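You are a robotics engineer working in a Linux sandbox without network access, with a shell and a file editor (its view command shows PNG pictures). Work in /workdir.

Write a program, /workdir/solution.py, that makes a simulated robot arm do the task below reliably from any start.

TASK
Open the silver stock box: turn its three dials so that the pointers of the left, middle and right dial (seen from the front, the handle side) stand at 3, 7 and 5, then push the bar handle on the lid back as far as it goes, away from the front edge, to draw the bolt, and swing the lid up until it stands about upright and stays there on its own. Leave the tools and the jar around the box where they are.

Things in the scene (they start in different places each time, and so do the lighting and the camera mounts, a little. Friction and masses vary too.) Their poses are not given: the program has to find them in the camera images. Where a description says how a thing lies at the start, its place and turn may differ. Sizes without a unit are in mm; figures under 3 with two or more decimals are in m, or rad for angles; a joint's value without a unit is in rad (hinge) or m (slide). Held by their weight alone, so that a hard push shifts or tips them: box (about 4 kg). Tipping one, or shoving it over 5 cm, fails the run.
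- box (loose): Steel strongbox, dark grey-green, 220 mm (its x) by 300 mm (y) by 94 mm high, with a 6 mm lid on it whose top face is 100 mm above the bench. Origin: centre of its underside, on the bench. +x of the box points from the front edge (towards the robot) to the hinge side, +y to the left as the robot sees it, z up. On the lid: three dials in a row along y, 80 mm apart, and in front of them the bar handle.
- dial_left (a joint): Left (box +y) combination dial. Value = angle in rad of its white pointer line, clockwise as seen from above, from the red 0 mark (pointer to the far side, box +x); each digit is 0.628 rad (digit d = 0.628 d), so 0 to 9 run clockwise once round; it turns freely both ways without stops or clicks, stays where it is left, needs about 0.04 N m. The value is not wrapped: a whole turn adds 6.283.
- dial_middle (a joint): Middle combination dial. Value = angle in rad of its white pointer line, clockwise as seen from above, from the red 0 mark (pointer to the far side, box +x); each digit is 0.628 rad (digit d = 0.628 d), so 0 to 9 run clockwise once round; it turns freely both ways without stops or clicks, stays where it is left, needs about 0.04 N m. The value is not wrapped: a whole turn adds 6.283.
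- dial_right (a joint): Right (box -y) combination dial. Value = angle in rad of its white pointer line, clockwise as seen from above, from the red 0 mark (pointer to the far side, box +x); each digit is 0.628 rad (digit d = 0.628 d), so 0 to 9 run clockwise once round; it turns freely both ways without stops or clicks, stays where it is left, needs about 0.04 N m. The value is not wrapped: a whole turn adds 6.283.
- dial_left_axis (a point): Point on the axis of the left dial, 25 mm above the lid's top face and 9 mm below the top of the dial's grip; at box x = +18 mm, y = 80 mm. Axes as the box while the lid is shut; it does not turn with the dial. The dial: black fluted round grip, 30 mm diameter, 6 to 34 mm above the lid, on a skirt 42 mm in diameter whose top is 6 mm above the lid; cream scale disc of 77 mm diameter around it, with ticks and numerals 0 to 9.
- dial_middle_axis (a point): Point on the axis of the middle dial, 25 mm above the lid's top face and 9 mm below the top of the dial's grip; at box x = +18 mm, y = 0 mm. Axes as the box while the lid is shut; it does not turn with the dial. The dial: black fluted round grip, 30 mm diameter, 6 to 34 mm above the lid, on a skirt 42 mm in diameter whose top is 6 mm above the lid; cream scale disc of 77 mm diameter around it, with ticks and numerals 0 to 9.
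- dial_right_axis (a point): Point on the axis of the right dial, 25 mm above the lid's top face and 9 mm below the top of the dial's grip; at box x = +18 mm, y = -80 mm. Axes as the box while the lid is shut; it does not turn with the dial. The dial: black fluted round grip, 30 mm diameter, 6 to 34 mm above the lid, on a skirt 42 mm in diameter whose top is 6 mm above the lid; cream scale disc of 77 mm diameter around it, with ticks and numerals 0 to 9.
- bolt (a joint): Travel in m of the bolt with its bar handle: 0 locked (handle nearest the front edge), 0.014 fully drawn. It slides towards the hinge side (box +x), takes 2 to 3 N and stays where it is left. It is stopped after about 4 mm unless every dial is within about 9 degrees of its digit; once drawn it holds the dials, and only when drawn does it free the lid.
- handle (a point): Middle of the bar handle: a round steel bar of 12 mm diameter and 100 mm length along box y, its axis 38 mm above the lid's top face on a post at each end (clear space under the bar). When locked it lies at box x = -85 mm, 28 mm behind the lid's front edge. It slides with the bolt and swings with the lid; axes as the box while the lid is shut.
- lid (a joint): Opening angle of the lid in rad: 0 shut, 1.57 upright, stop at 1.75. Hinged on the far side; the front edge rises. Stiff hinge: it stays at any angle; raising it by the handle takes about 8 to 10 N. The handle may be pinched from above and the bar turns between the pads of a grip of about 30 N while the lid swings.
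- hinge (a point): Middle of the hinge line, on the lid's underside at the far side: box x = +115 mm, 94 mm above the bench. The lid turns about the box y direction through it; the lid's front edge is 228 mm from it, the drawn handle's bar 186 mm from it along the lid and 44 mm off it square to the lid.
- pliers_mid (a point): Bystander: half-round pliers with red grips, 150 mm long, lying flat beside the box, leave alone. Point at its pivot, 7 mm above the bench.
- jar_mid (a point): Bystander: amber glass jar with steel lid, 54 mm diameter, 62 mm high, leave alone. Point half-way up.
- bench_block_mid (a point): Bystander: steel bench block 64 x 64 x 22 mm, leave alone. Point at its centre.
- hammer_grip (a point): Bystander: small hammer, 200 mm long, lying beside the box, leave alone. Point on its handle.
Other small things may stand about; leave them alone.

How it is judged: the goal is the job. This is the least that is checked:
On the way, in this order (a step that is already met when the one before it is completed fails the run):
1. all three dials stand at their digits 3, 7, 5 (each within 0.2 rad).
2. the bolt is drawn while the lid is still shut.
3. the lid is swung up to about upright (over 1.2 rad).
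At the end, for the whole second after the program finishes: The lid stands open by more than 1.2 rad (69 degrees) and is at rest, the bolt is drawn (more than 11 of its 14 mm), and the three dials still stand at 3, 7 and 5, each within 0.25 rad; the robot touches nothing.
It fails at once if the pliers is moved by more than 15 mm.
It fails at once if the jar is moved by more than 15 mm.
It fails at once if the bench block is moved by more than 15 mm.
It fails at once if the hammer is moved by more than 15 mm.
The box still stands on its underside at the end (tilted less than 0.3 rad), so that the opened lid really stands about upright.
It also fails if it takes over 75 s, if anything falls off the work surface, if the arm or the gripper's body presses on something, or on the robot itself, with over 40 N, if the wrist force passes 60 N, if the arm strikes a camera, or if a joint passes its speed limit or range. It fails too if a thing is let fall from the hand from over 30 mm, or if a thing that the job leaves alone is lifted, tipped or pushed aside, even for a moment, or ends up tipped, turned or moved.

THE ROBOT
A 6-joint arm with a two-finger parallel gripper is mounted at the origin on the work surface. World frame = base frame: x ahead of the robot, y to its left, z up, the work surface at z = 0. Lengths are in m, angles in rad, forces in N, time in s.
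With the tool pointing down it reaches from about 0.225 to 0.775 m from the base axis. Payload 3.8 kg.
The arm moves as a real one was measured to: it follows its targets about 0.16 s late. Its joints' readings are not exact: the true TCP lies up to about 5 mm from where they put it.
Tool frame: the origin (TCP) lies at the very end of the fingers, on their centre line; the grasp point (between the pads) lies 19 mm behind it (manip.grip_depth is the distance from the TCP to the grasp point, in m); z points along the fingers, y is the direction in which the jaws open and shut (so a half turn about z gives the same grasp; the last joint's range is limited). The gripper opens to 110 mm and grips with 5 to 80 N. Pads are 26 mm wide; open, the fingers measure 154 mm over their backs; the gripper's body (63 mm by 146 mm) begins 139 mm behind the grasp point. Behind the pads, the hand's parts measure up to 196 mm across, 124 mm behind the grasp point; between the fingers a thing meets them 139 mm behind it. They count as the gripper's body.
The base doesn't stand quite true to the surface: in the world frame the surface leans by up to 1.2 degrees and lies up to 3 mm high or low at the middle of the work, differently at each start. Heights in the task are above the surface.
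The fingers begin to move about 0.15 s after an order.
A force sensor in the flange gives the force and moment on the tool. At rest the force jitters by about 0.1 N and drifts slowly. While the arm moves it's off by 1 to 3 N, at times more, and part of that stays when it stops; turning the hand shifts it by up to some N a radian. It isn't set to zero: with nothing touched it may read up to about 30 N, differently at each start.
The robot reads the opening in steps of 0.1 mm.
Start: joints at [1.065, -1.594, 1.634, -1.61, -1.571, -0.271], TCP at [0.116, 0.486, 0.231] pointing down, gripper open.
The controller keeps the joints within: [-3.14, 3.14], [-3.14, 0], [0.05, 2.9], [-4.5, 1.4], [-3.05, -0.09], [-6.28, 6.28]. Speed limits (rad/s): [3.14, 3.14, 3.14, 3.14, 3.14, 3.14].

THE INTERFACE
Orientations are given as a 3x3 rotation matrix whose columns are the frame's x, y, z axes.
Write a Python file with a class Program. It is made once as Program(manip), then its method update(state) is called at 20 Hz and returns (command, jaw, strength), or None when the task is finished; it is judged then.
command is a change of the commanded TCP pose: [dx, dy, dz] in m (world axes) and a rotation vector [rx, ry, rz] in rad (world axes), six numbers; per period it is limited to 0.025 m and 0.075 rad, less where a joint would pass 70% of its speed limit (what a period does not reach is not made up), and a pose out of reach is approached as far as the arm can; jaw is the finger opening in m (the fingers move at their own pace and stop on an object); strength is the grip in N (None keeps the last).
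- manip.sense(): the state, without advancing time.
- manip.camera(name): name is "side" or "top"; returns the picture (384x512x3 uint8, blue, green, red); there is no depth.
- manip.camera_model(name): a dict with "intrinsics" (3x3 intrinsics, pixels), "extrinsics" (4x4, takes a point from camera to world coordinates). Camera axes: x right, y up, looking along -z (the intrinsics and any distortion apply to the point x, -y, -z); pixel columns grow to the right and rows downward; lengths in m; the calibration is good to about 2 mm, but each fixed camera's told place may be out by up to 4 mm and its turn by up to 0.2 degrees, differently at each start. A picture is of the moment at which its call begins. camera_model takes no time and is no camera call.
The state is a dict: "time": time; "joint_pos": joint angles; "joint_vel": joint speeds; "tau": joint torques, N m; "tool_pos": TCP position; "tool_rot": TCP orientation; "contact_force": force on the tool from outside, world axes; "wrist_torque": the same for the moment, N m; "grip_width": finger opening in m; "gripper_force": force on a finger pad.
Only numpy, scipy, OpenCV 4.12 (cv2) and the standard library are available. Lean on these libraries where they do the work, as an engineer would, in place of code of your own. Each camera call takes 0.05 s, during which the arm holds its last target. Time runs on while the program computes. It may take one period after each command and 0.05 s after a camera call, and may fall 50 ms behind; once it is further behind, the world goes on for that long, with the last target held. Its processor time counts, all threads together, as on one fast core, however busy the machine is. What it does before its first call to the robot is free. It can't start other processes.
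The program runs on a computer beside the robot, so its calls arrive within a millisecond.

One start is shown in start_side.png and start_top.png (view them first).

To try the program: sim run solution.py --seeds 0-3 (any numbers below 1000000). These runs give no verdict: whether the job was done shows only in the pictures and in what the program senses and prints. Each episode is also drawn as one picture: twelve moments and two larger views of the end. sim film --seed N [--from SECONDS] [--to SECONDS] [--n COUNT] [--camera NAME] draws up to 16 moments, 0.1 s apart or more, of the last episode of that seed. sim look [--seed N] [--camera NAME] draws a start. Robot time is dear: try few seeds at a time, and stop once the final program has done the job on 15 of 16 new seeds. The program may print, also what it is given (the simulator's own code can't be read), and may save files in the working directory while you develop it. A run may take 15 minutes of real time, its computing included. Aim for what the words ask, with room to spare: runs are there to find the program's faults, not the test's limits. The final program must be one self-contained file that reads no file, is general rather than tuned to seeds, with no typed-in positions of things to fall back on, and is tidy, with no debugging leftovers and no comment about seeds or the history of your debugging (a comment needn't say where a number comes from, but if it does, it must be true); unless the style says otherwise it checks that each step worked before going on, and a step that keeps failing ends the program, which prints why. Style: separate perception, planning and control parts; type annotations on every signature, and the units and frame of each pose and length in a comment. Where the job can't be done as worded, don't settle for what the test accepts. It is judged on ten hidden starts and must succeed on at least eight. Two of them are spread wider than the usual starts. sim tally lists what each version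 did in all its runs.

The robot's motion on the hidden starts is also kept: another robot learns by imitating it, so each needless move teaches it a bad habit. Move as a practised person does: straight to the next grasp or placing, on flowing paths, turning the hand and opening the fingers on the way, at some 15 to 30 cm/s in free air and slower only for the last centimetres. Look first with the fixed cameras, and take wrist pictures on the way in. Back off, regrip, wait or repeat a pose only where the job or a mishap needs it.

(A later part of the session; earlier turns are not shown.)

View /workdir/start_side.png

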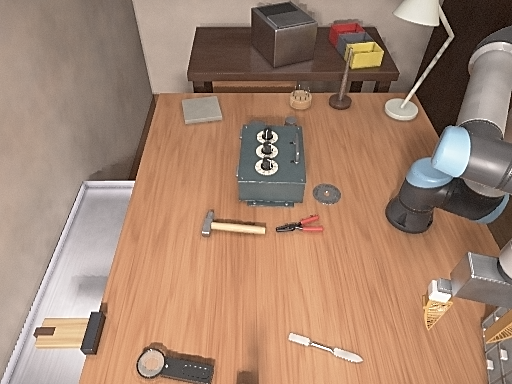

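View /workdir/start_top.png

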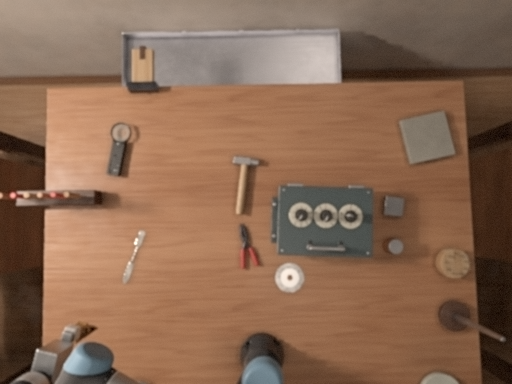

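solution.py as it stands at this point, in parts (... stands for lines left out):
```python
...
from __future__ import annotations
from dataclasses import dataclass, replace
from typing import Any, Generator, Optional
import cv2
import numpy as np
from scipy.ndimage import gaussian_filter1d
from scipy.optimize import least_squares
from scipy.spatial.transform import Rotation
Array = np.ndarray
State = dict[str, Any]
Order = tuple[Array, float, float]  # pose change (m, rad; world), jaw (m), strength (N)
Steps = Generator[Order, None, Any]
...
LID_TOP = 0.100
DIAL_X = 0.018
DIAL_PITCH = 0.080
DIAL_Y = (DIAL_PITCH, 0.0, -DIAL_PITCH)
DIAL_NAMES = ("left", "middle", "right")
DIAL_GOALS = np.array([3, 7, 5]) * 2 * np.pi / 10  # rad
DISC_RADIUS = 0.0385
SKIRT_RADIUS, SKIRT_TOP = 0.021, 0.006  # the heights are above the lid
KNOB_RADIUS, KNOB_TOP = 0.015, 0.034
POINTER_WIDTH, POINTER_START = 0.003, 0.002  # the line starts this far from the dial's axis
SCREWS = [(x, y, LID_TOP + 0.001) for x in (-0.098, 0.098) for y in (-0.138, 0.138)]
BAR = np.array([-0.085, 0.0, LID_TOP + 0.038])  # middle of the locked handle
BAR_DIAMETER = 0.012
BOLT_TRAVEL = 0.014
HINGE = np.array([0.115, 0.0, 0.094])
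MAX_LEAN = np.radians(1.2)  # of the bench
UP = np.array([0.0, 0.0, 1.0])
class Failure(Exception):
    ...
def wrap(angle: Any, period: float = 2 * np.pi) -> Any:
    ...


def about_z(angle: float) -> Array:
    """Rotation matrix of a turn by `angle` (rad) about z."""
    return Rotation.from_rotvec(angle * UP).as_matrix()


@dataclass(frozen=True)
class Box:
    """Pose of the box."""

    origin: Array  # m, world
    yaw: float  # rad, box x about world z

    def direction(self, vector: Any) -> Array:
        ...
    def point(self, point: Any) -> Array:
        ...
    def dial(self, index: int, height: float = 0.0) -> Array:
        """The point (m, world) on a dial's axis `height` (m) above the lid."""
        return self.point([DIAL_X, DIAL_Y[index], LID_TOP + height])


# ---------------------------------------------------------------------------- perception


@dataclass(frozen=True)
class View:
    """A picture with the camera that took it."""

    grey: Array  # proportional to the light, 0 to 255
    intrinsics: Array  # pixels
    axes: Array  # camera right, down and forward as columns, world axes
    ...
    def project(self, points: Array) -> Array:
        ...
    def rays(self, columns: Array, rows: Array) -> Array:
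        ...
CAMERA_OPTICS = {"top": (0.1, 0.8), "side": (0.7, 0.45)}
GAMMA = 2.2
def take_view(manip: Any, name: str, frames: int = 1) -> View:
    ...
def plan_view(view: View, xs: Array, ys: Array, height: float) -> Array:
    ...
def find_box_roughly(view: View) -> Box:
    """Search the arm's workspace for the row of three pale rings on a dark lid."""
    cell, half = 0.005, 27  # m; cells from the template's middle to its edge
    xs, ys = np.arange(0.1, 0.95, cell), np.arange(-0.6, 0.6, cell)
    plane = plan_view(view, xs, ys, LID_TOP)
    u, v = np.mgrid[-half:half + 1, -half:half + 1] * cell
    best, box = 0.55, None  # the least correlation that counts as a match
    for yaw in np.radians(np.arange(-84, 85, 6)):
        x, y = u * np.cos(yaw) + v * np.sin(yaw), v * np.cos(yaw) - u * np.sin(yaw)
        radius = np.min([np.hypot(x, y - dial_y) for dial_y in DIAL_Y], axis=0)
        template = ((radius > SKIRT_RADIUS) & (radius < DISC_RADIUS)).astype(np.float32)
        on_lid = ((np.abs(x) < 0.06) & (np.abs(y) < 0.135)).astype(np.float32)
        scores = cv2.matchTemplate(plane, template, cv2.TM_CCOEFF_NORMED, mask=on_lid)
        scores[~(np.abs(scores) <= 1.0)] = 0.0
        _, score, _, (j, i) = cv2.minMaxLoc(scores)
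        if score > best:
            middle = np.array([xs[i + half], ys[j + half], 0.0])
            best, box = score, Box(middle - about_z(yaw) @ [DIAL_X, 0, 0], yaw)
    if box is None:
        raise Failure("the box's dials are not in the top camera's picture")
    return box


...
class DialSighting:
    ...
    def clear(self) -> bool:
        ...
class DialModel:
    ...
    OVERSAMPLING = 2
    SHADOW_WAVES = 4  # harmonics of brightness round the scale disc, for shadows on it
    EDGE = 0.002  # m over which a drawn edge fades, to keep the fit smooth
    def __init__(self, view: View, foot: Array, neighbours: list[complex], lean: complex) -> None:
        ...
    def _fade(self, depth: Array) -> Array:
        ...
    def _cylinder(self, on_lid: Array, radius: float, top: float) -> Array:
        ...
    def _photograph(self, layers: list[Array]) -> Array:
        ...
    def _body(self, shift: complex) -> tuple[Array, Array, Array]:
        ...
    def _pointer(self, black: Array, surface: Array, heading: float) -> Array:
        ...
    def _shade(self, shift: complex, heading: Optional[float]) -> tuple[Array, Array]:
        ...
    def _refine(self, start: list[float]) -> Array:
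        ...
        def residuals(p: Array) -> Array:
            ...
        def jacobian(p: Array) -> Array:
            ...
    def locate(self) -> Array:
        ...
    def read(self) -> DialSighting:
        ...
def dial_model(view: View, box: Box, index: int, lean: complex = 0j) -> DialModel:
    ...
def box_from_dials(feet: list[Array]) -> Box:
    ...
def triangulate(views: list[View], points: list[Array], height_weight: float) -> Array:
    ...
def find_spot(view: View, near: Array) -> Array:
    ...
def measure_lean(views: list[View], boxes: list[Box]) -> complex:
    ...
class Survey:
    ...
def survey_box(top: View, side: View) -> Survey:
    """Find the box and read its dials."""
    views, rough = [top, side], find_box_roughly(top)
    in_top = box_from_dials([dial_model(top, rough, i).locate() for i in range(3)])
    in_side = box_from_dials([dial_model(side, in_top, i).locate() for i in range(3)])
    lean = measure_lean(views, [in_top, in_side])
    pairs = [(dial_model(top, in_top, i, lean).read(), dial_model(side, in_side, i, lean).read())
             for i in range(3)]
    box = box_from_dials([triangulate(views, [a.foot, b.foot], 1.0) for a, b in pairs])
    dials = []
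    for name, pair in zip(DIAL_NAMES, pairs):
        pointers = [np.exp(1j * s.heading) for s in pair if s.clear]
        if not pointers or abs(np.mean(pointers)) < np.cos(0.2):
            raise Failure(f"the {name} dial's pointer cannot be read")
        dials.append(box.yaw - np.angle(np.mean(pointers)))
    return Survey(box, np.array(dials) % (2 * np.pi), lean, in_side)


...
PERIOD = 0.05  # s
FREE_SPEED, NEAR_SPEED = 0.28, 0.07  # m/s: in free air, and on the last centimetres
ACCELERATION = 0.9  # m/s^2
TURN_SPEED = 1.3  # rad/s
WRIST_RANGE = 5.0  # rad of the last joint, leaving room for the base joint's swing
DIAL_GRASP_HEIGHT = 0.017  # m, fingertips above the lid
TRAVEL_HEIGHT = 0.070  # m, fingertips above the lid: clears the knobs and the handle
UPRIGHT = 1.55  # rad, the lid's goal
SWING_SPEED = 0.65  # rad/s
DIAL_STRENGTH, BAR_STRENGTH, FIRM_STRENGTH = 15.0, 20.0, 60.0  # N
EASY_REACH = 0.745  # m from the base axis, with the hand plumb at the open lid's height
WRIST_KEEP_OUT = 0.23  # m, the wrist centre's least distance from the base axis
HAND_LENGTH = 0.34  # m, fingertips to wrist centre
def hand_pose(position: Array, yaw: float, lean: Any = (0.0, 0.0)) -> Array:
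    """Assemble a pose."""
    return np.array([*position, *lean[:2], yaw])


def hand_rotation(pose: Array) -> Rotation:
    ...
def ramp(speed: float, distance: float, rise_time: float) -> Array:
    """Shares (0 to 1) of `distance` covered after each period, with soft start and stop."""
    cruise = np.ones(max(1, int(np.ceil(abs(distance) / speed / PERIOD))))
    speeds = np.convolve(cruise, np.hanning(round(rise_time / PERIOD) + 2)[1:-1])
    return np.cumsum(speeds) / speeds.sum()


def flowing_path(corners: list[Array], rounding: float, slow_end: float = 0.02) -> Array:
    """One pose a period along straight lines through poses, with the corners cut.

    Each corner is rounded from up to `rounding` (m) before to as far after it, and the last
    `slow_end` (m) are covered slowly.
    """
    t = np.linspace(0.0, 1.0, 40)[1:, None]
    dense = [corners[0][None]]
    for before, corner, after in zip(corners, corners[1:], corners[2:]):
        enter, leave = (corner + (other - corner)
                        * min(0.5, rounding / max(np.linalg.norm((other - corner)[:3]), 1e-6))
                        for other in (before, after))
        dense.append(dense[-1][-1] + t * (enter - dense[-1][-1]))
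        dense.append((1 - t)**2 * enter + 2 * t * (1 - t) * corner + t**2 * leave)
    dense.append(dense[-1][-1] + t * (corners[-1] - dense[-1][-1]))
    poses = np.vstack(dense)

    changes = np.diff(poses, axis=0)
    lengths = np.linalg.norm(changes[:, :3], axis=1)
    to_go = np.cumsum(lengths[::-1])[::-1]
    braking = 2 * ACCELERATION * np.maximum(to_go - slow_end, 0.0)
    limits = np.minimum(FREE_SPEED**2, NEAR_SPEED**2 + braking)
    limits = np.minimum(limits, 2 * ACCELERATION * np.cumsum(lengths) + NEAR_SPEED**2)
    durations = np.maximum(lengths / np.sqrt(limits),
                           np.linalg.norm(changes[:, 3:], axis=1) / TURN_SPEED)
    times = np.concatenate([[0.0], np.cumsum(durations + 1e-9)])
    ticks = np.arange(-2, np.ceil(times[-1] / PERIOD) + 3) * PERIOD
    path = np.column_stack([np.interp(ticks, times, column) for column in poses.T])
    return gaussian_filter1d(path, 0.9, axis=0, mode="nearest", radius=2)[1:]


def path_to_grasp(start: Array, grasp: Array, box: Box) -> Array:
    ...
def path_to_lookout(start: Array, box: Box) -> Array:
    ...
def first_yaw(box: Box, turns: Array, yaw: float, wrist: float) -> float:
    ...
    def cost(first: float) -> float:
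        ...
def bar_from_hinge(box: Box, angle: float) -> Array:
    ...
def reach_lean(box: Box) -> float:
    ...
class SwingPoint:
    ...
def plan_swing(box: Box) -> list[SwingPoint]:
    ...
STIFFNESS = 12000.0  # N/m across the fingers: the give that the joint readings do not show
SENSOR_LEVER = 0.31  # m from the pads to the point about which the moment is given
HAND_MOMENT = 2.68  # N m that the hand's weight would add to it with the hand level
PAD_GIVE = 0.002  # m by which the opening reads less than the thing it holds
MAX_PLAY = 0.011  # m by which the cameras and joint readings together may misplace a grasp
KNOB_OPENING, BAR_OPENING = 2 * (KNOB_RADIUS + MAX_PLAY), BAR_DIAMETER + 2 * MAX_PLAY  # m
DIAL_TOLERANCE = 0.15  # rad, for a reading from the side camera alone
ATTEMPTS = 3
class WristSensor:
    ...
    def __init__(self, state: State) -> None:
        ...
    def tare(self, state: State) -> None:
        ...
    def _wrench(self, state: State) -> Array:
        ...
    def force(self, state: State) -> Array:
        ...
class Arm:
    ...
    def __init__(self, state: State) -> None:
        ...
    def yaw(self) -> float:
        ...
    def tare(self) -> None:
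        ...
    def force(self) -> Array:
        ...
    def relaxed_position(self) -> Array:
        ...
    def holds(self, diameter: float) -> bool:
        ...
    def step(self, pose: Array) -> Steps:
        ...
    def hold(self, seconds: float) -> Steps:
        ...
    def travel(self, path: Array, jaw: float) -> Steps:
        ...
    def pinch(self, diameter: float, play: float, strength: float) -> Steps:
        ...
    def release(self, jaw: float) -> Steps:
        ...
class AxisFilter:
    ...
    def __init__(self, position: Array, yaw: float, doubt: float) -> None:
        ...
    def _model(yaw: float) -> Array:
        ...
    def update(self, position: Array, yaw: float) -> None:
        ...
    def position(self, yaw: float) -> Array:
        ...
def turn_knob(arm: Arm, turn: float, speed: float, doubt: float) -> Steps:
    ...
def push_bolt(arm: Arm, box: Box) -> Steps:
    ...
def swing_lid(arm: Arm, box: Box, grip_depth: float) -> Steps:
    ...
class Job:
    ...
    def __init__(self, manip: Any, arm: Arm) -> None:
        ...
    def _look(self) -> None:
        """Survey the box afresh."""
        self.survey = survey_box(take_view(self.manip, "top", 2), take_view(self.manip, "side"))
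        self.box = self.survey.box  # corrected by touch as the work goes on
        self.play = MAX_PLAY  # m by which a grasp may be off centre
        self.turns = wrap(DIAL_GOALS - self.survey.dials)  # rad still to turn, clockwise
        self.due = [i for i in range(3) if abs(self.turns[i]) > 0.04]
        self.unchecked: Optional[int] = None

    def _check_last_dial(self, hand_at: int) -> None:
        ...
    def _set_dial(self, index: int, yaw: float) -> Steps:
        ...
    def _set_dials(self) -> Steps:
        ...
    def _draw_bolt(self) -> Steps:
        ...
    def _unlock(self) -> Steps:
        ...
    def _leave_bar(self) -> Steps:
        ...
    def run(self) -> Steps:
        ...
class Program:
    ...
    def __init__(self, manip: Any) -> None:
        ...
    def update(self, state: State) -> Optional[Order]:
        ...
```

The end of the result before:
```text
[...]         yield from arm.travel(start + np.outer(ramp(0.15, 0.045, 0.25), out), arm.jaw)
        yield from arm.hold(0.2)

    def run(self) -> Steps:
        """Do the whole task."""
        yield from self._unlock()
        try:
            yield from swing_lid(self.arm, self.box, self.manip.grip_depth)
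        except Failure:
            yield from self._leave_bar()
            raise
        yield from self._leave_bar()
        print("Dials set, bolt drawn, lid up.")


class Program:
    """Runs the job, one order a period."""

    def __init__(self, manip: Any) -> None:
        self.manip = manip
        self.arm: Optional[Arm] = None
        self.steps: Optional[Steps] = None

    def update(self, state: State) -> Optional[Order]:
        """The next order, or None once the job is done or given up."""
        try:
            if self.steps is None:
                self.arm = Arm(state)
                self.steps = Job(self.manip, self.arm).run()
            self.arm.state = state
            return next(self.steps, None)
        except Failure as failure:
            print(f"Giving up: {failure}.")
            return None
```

```bash
cd /workdir; python3 - <<'E'
s=open('solution.py').read()
def R(a,b):
    global s
    assert a in s,a
    s=s.replace(a,b)
R('''    dials = []
    for name, pair in zip(DIAL_NAMES, pairs):
        pointers = [np.exp(1j * s.heading) for s in pair if s.clear]
        if not pointers or abs(np.mean(pointers)) < np.cos(0.2):
            raise Failure(f"the {name} dial's pointer cannot be read")
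        dials.append(box.yaw - np.angle(np.mean(pointers)))
    return Survey(box, np.array(dials) % (2 * np.pi), lean, in_side)
''','''    dials = box.yaw - np.array([pointer_heading(a, b) for a, b in pairs])
    return Survey(box, dials % (2 * np.pi), lean, in_side)
''')
R('''@dataclass(frozen=True)
class Survey:''','''def pointer_heading(first: DialSighting, second: DialSighting) -> float:
    """The mean heading (rad, world) of two sightings that agree, or else the clearer one's."""
    difference = wrap(second.heading - first.heading)
    if abs(difference) < 0.3:
        return first.heading + difference / 2
    clear = [s for s in (first, second) if s.clear]
    if not clear:
        raise Failure("a dial's pointer cannot be read")
    return max(clear, key=lambda s: s.pointer).heading


@dataclass(frozen=True)
class Survey:''')
R('''        """Survey the box afresh."""
        self.survey = survey_box(take_view(self.manip, "top", 2), take_view(self.manip, "side"))
''','''        """Survey the box afresh, with new pictures if the first will not do."""
        for attempt in range(1, ATTEMPTS + 1):
            try:
                self.survey = survey_box(take_view(self.manip, "top", 2),
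                                         take_view(self.manip, "side"))
                break
            except Failure:
                if attempt == ATTEMPTS:
                    raise
''')
R('"""Assemble a pose."""','"""The pose with the TCP at `position` (m, world) and this yaw and lean (rad, world)."""')
R("def flowing_path(corners: list[Array], rounding: float, slow_end: float = 0.02)","def flowing_path(corners: list[Array], rounding: float, slow_end: float)")
R("        scores[~(np.abs(scores) <= 1.0)] = 0.0\n","        scores[~(np.abs(scores) <= 1.0)] = 0.0  # blank areas give no valid correlation\n")
open('solution.py','w').write(s)
E
sim run solution.py --seeds 100-107
```

```text
seed 100: ran (20.75 s, 0.3 s of it while the program computed)
  peaks (forces smoothed over 0.04 s; joint_speed as a share of its limit): {'wrist_N': 10.62, 'joint_speed': 0.5}
  printed:
    Dials set, bolt drawn, lid up.
seed 101: ran (21.47 s, 0.32 s of it while the program computed)
  peaks (forces smoothed over 0.04 s; joint_speed as a share of its limit): {'wrist_N': 10.8, 'joint_speed': 0.45}
  printed:
    Dials set, bolt drawn, lid up.
seed 102: ran (20.09 s, 0.34 s of it while the program computed)
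  peaks (forces smoothed over 0.04 s; joint_speed as a share of its limit): {'wrist_N': 10.6, 'joint_speed': 0.43}
  printed:
    Dials set, bolt drawn, lid up.
seed 103: ran (21.71 s, 0.36 s of it while the program computed)
  peaks (forces smoothed over 0.04 s; joint_speed as a share of its limit): {'wrist_N': 11.76, 'joint_speed': 0.46}
  printed:
    Dials set, bolt drawn, lid up.
seed 104: ran (20.38 s, 0.38 s of it while the program computed)
  peaks (forces smoothed over 0.04 s; joint_speed as a share of its limit): {'wrist_N': 10.43, 'joint_speed': 0.46}
  printed:
    Dials set, bolt drawn, lid up.
seed 105: ran (21.0 s, 0.4 s of it while the program computed)
  peaks (forces smoothed over 0.04 s; joint_speed as a share of its limit): {'wrist_N': 10.45, 'joint_speed': 0.51}
  printed:
    Dials set, bolt drawn, lid up.
seed 106: ran (20.85 s, 0.35 s of it while the program computed)
  peaks (forces smoothed over 0.04 s; joint_speed as a share of its limit): {'wrist_N': 11.7, 'joint_speed': 0.41}
  printed:
    Dials set, bolt drawn, lid up.
seed 107: ran (22.12 s, 0.33 s of it while the program computed)
  peaks (forces smoothed over 0.04 s; joint_speed as a share of its limit): {'wrist_N': 10.63, 'joint_speed': 0.49}
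  printed:
    Dials set, bolt drawn, lid up.
seed 100 drawn, picture: /workdir/pics/film_45_100.png
seed 101 drawn, picture: /workdir/pics/film_45_101.png
seed 102 drawn, picture: /workdir/pics/film_45_102.png
seed 103 drawn, picture: /workdir/pics/film_45_103.png
seed 104 drawn, picture: /workdir/pics/film_45_104.png
seed 105 drawn, picture: /workdir/pics/film_45_105.png
seed 106 drawn, picture: /workdir/pics/film_45_106.png
seed 107 drawn, picture: /workdir/pics/film_45_107.png
8 run
```

```bash
cd /workdir; cat > mont.py <<'E'
import cv2,numpy as np,glob,sys
T=[]
for s in range(int(sys.argv[1]),int(sys.argv[2])+1):
    im=cv2.imread(sorted(glob.glob(f'pics/film_*_{s}.png'))[-1]);a=im[:225,:300];b=im[450:675,900:1200]
    c=lambda x:cv2.resize(x[45:220,80:210],None,fx=2.5,fy=2.5,interpolation=cv2.INTER_CUBIC)
    T.append(np.hstack([c(b),c(cv2.addWeighted(a,.5,b,.5,0)),c(np.clip(cv2.absdiff(a,b).astype(int)*3,0,255).astype(np.uint8))]))
cv2.imwrite('z.png',np.vstack([np.hstack(T[i:i+2]) for i in range(0,len(T),2)]))
E
python3 mont.py 100 107
```

View /workdir/z.png

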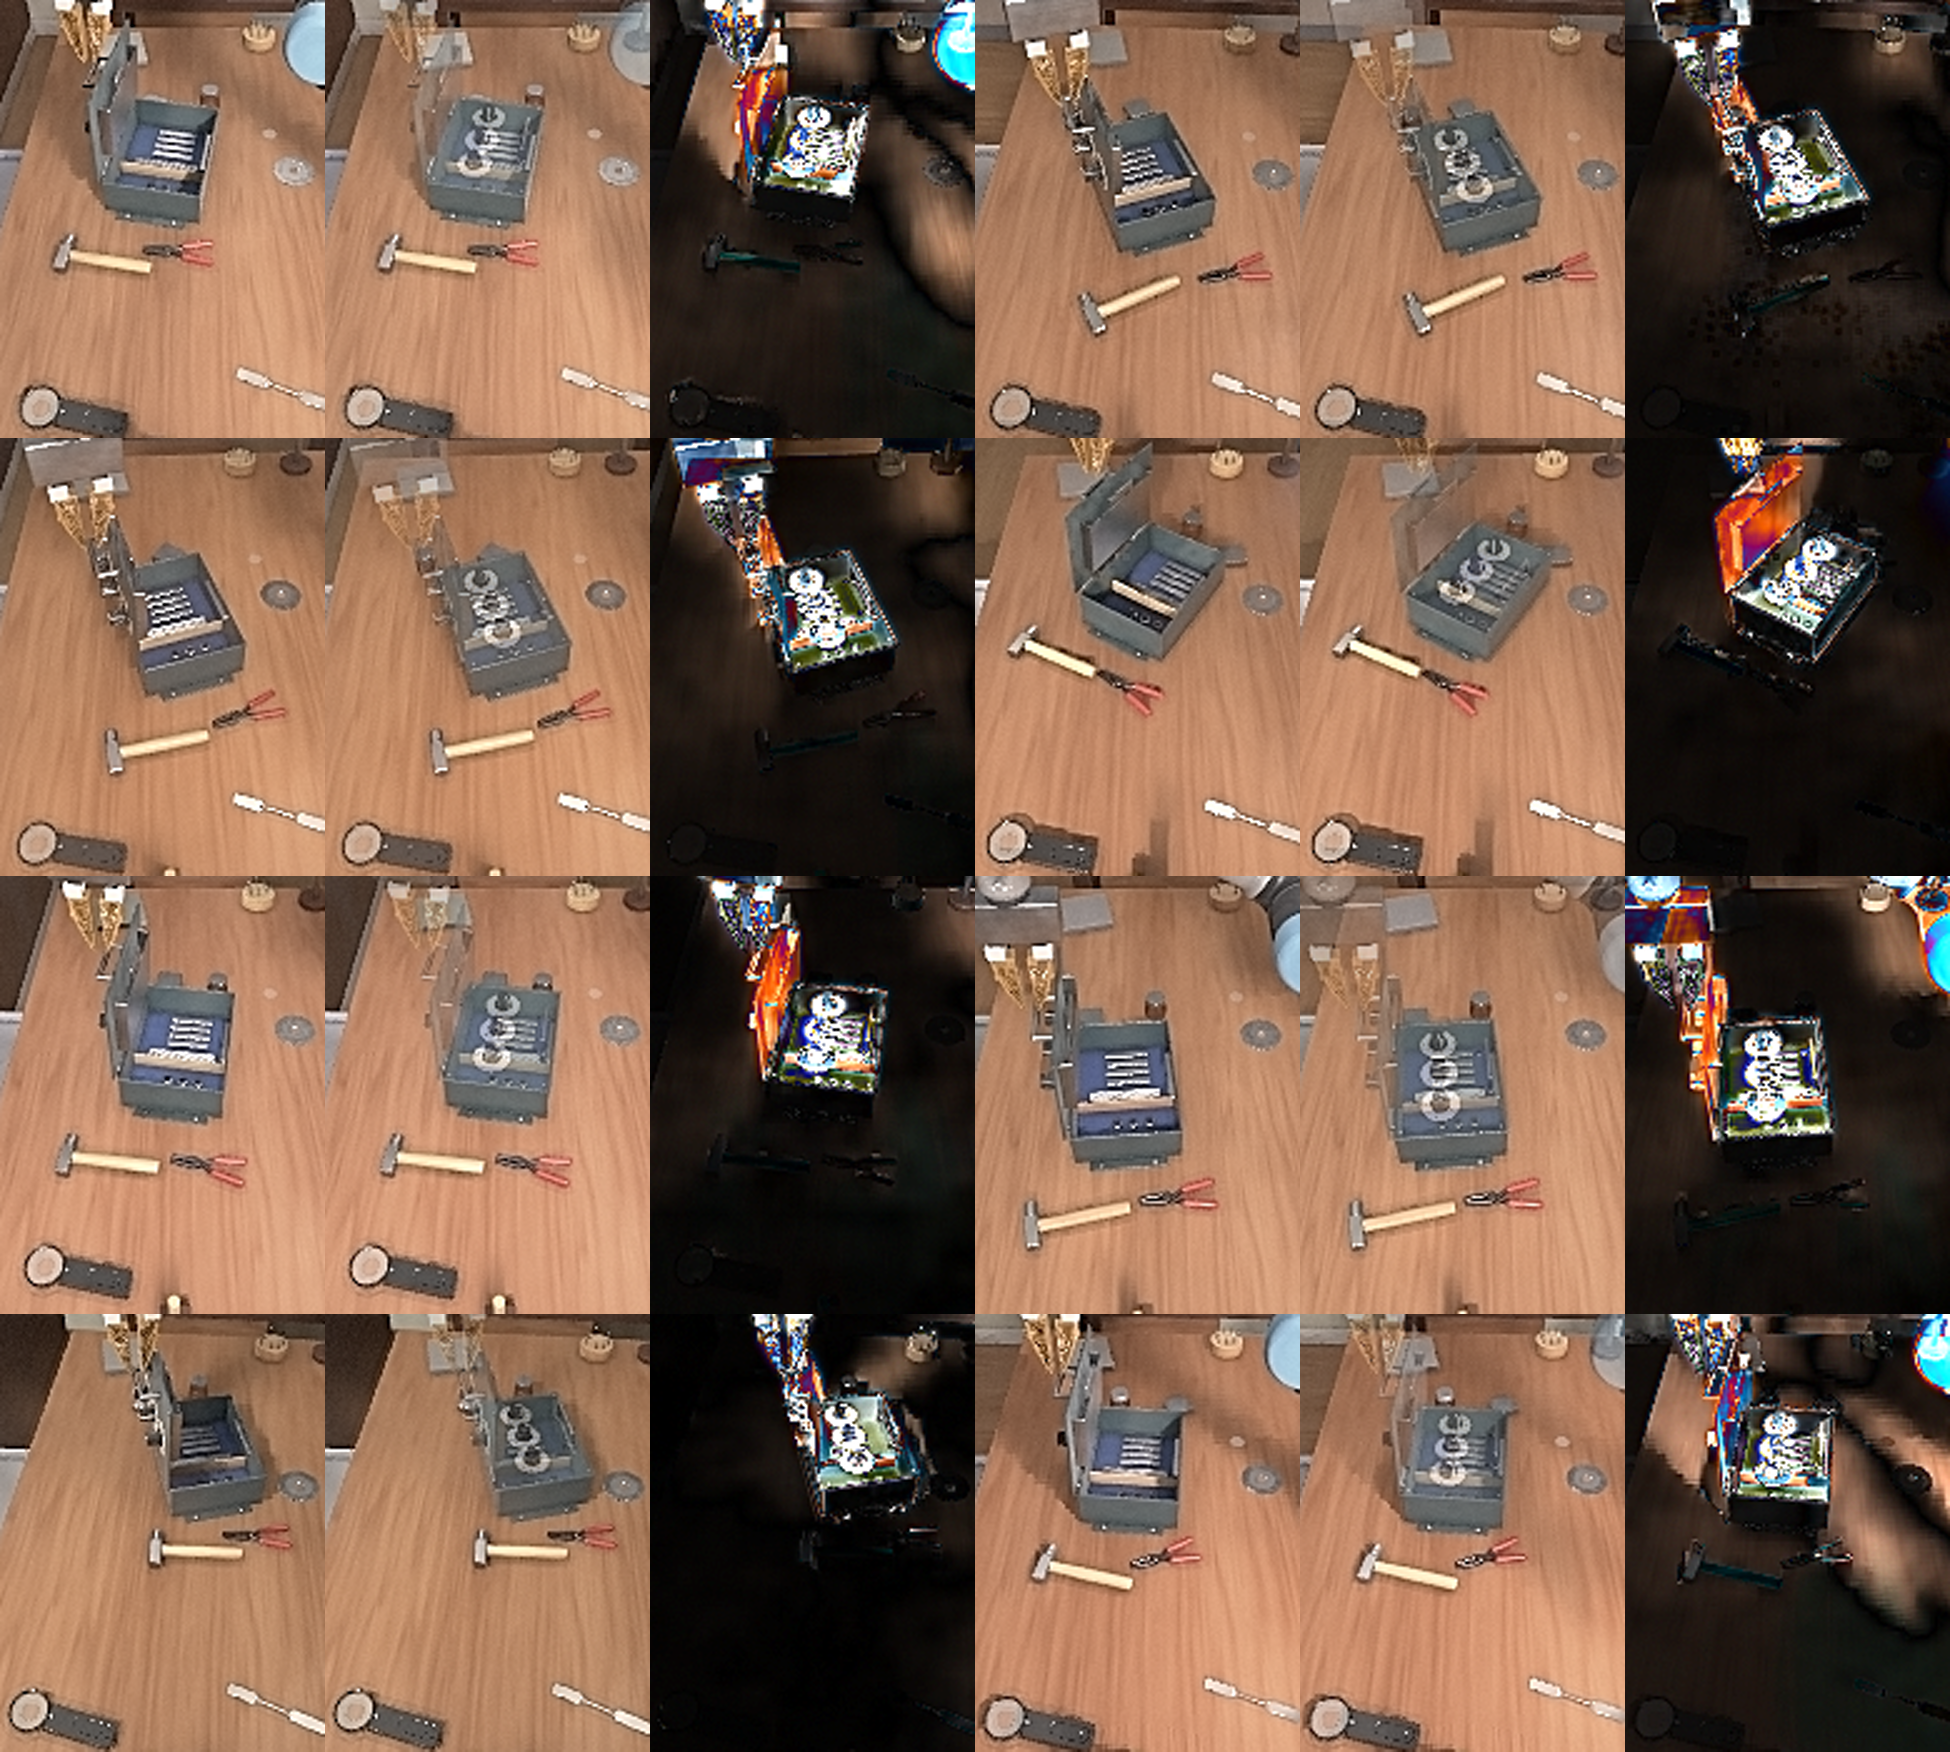

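```bash
cd /workdir; sim run solution.py --seeds 108-115 | grep -v "picture\|printed"; python3 mont.py 108 115; sim tally | tail -8
```

View /workdir/z.png

```text
seed 108: ran (22.17 s, 0.38 s of it while the program computed)
  peaks (forces smoothed over 0.04 s; joint_speed as a share of its limit): {'wrist_N': 10.33, 'joint_speed': 0.46}
    Dials set, bolt drawn, lid up.
seed 109: ran (20.88 s, 0.43 s of it while the program computed)
  peaks (forces smoothed over 0.04 s; joint_speed as a share of its limit): {'wrist_N': 11.13, 'joint_speed': 0.47}
    Dials set, bolt drawn, lid up.
seed 110: ran (21.89 s, 0.44 s of it while the program computed)
  peaks (forces smoothed over 0.04 s; joint_speed as a share of its limit): {'wrist_N': 11.66, 'joint_speed': 0.5}
    Dials set, bolt drawn, lid up.
seed 111: ran (21.45 s, 0.45 s of it while the program computed)
  peaks (forces smoothed over 0.04 s; joint_speed as a share of its limit): {'wrist_N': 10.65, 'joint_speed': 0.43}
    Dials set, bolt drawn, lid up.
seed 112: ran (21.52 s, 0.32 s of it while the program computed)
  peaks (forces smoothed over 0.04 s; joint_speed as a share of its limit): {'wrist_N': 11.69, 'joint_speed': 0.45}
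    Dials set, bolt drawn, lid up.
seed 113: ran (21.14 s, 0.39 s of it while the program computed)
  peaks (forces smoothed over 0.04 s; joint_speed as a share of its limit): {'wrist_N': 10.66, 'joint_speed': 0.45}
    Dials set, bolt drawn, lid up.
seed 114: ran (22.2 s, 0.3 s of it while the program computed)
  peaks (forces smoothed over 0.04 s; joint_speed as a share of its limit): {'wrist_N': 10.58, 'joint_speed': 0.51}
    Dials set, bolt drawn, lid up.
seed 115: ran (20.39 s, 0.34 s of it while the program computed)
  peaks (forces smoothed over 0.04 s; joint_speed as a share of its limit): {'wrist_N': 10.57, 'joint_speed': 0.46}
    Dials set, bolt drawn, lid up.
8 run
version 7, e.py: 4 runs, on seeds 0-1,6-7; peak wrist force 26 N, highest fall 0 mm, largest shift of a thing to be left alone 0 mm
version 8, e.py: 2 runs, on seeds 6-7; peak wrist force 21 N, highest fall 0 mm, largest shift of a thing to be left alone 0 mm
version 9, e2.py: 3 runs, on seeds 1,6-7; peak wrist force 1 N, highest fall 0 mm, largest shift of a thing to be left alone 0 mm
version 10, e.py: 2 runs, on seeds 6-7; peak wrist force 23 N, highest fall 0 mm, largest shift of a thing to be left alone 0 mm
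version 11, e.py: 2 runs, on seeds 6-7; peak wrist force 11 N, highest fall 0 mm, largest shift of a thing to be left alone 0 mm
version 12, e.py: 4 runs, on seeds 20-23; peak wrist force 12 N, highest fall 0 mm, largest shift of a thing to be left alone 0 mm
version 13, e2.py: 1 runs, on seeds 23; peak wrist force 11 N, highest fall 0 mm, largest shift of a thing to be left alone 0 mm
version 14, solution.py as it stands: 16 runs, on seeds 100-115; peak wrist force 12 N, highest fall 0 mm, largest shift of a thing to be left alone 0 mm
```

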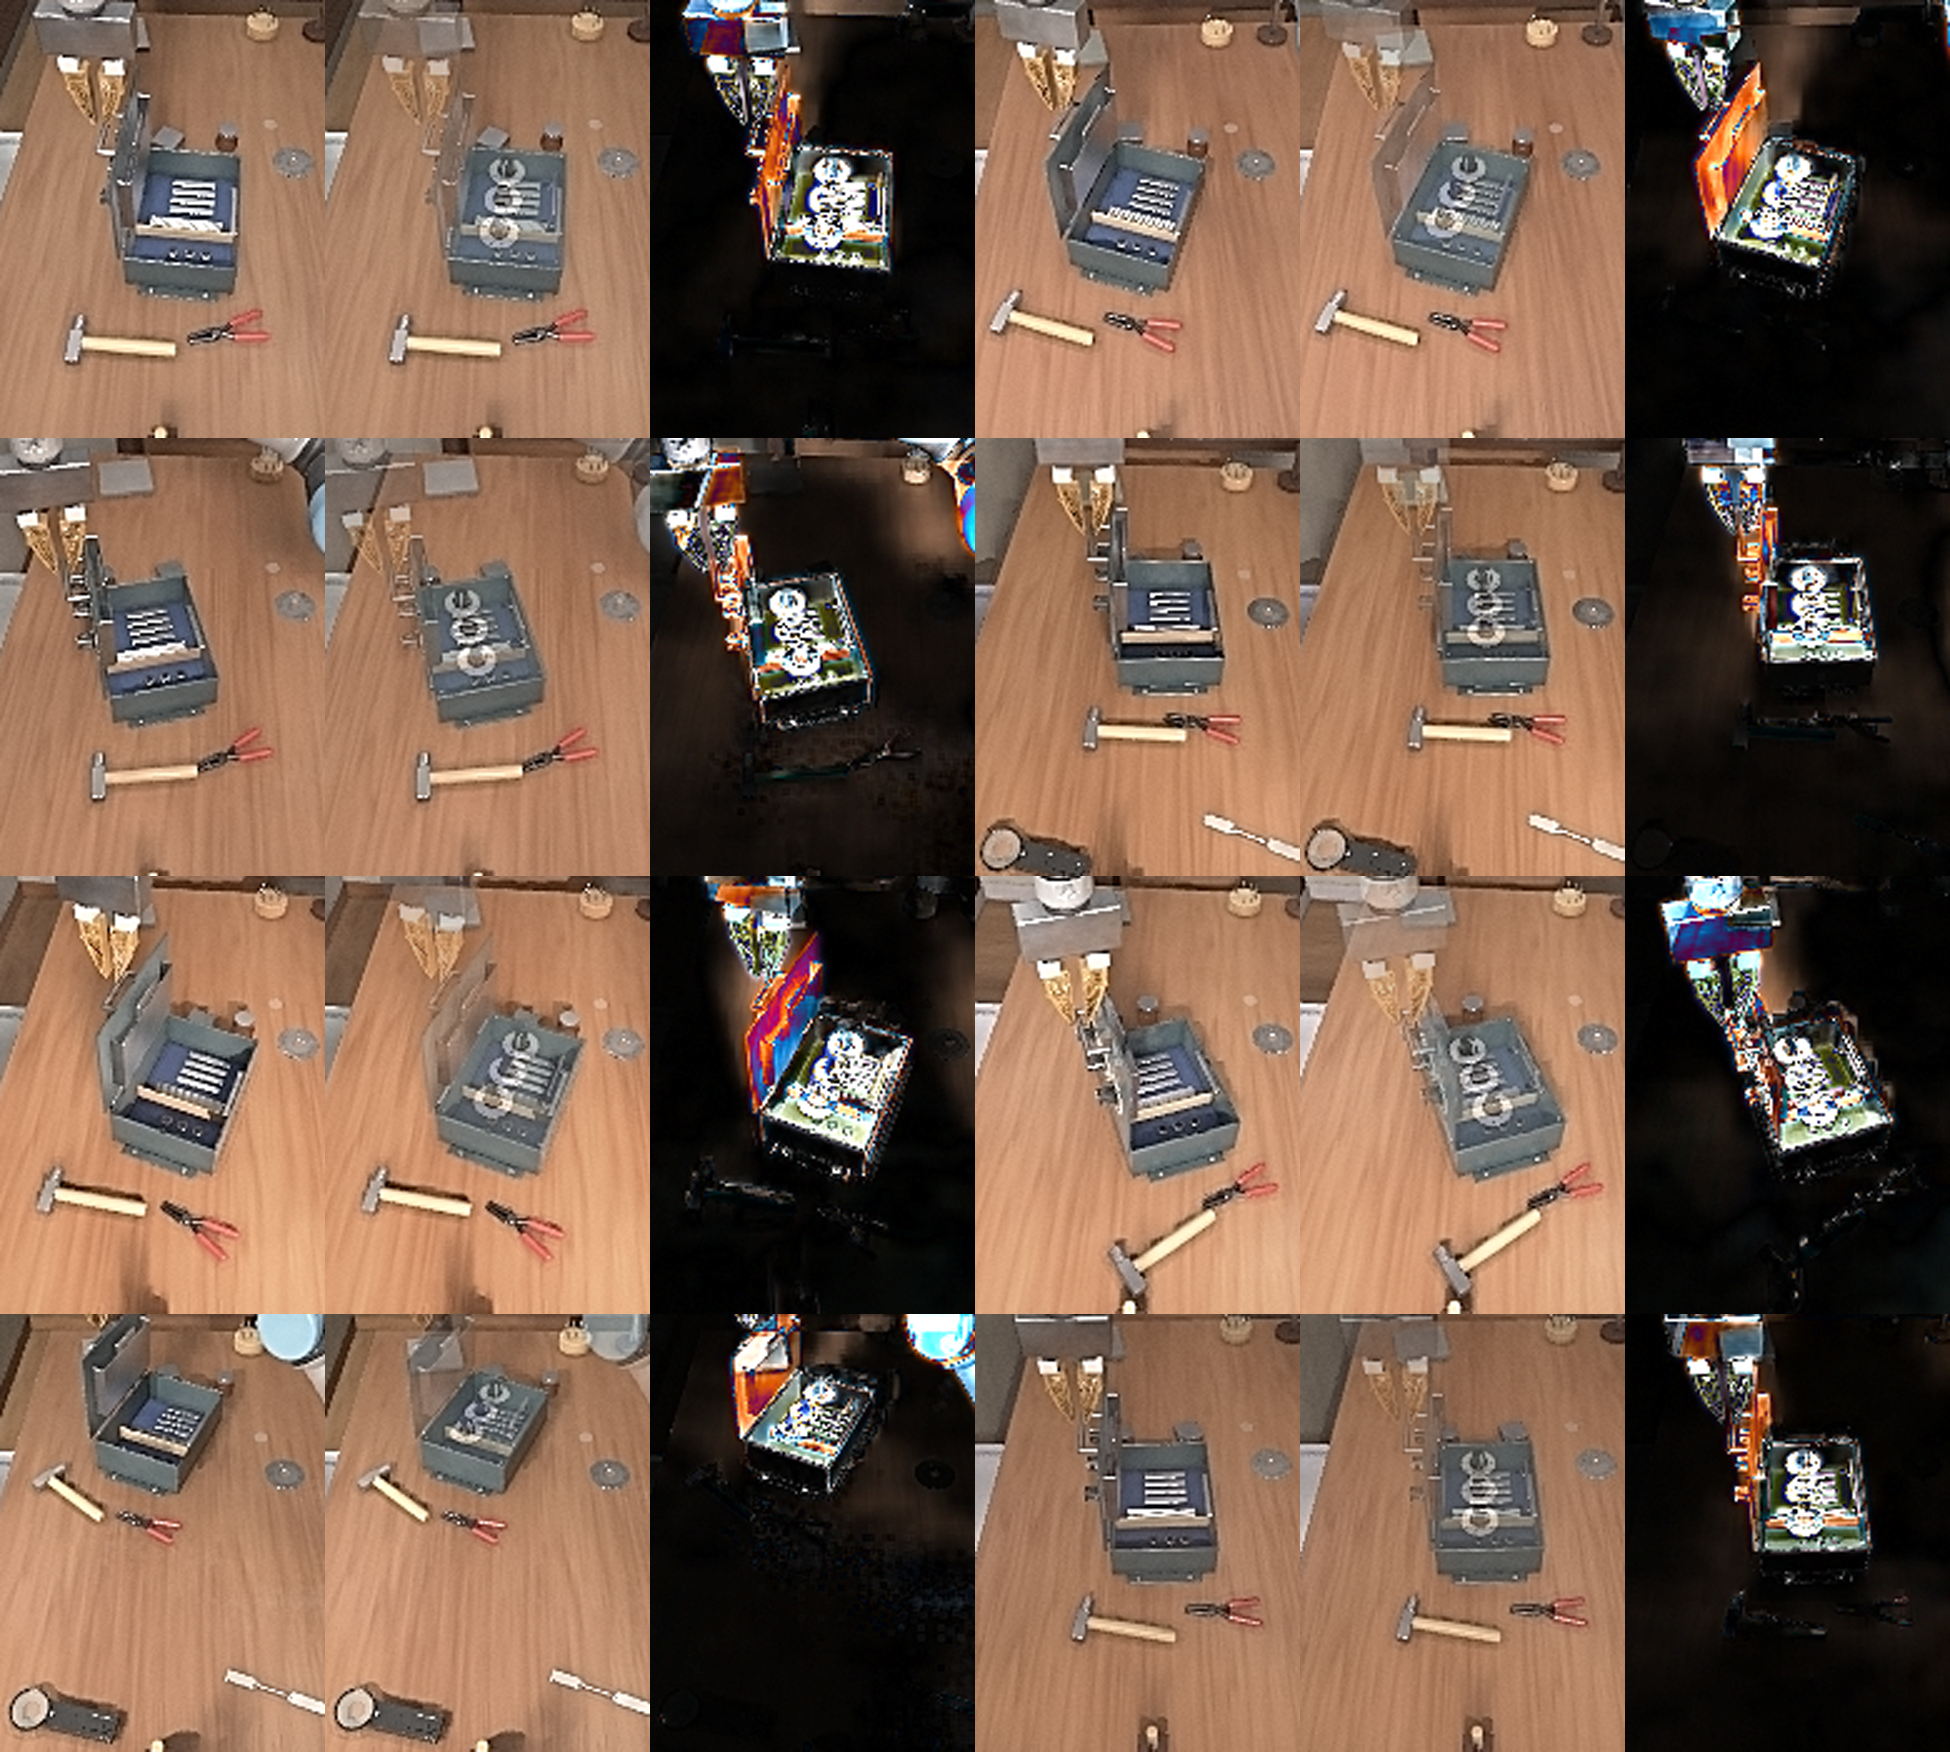

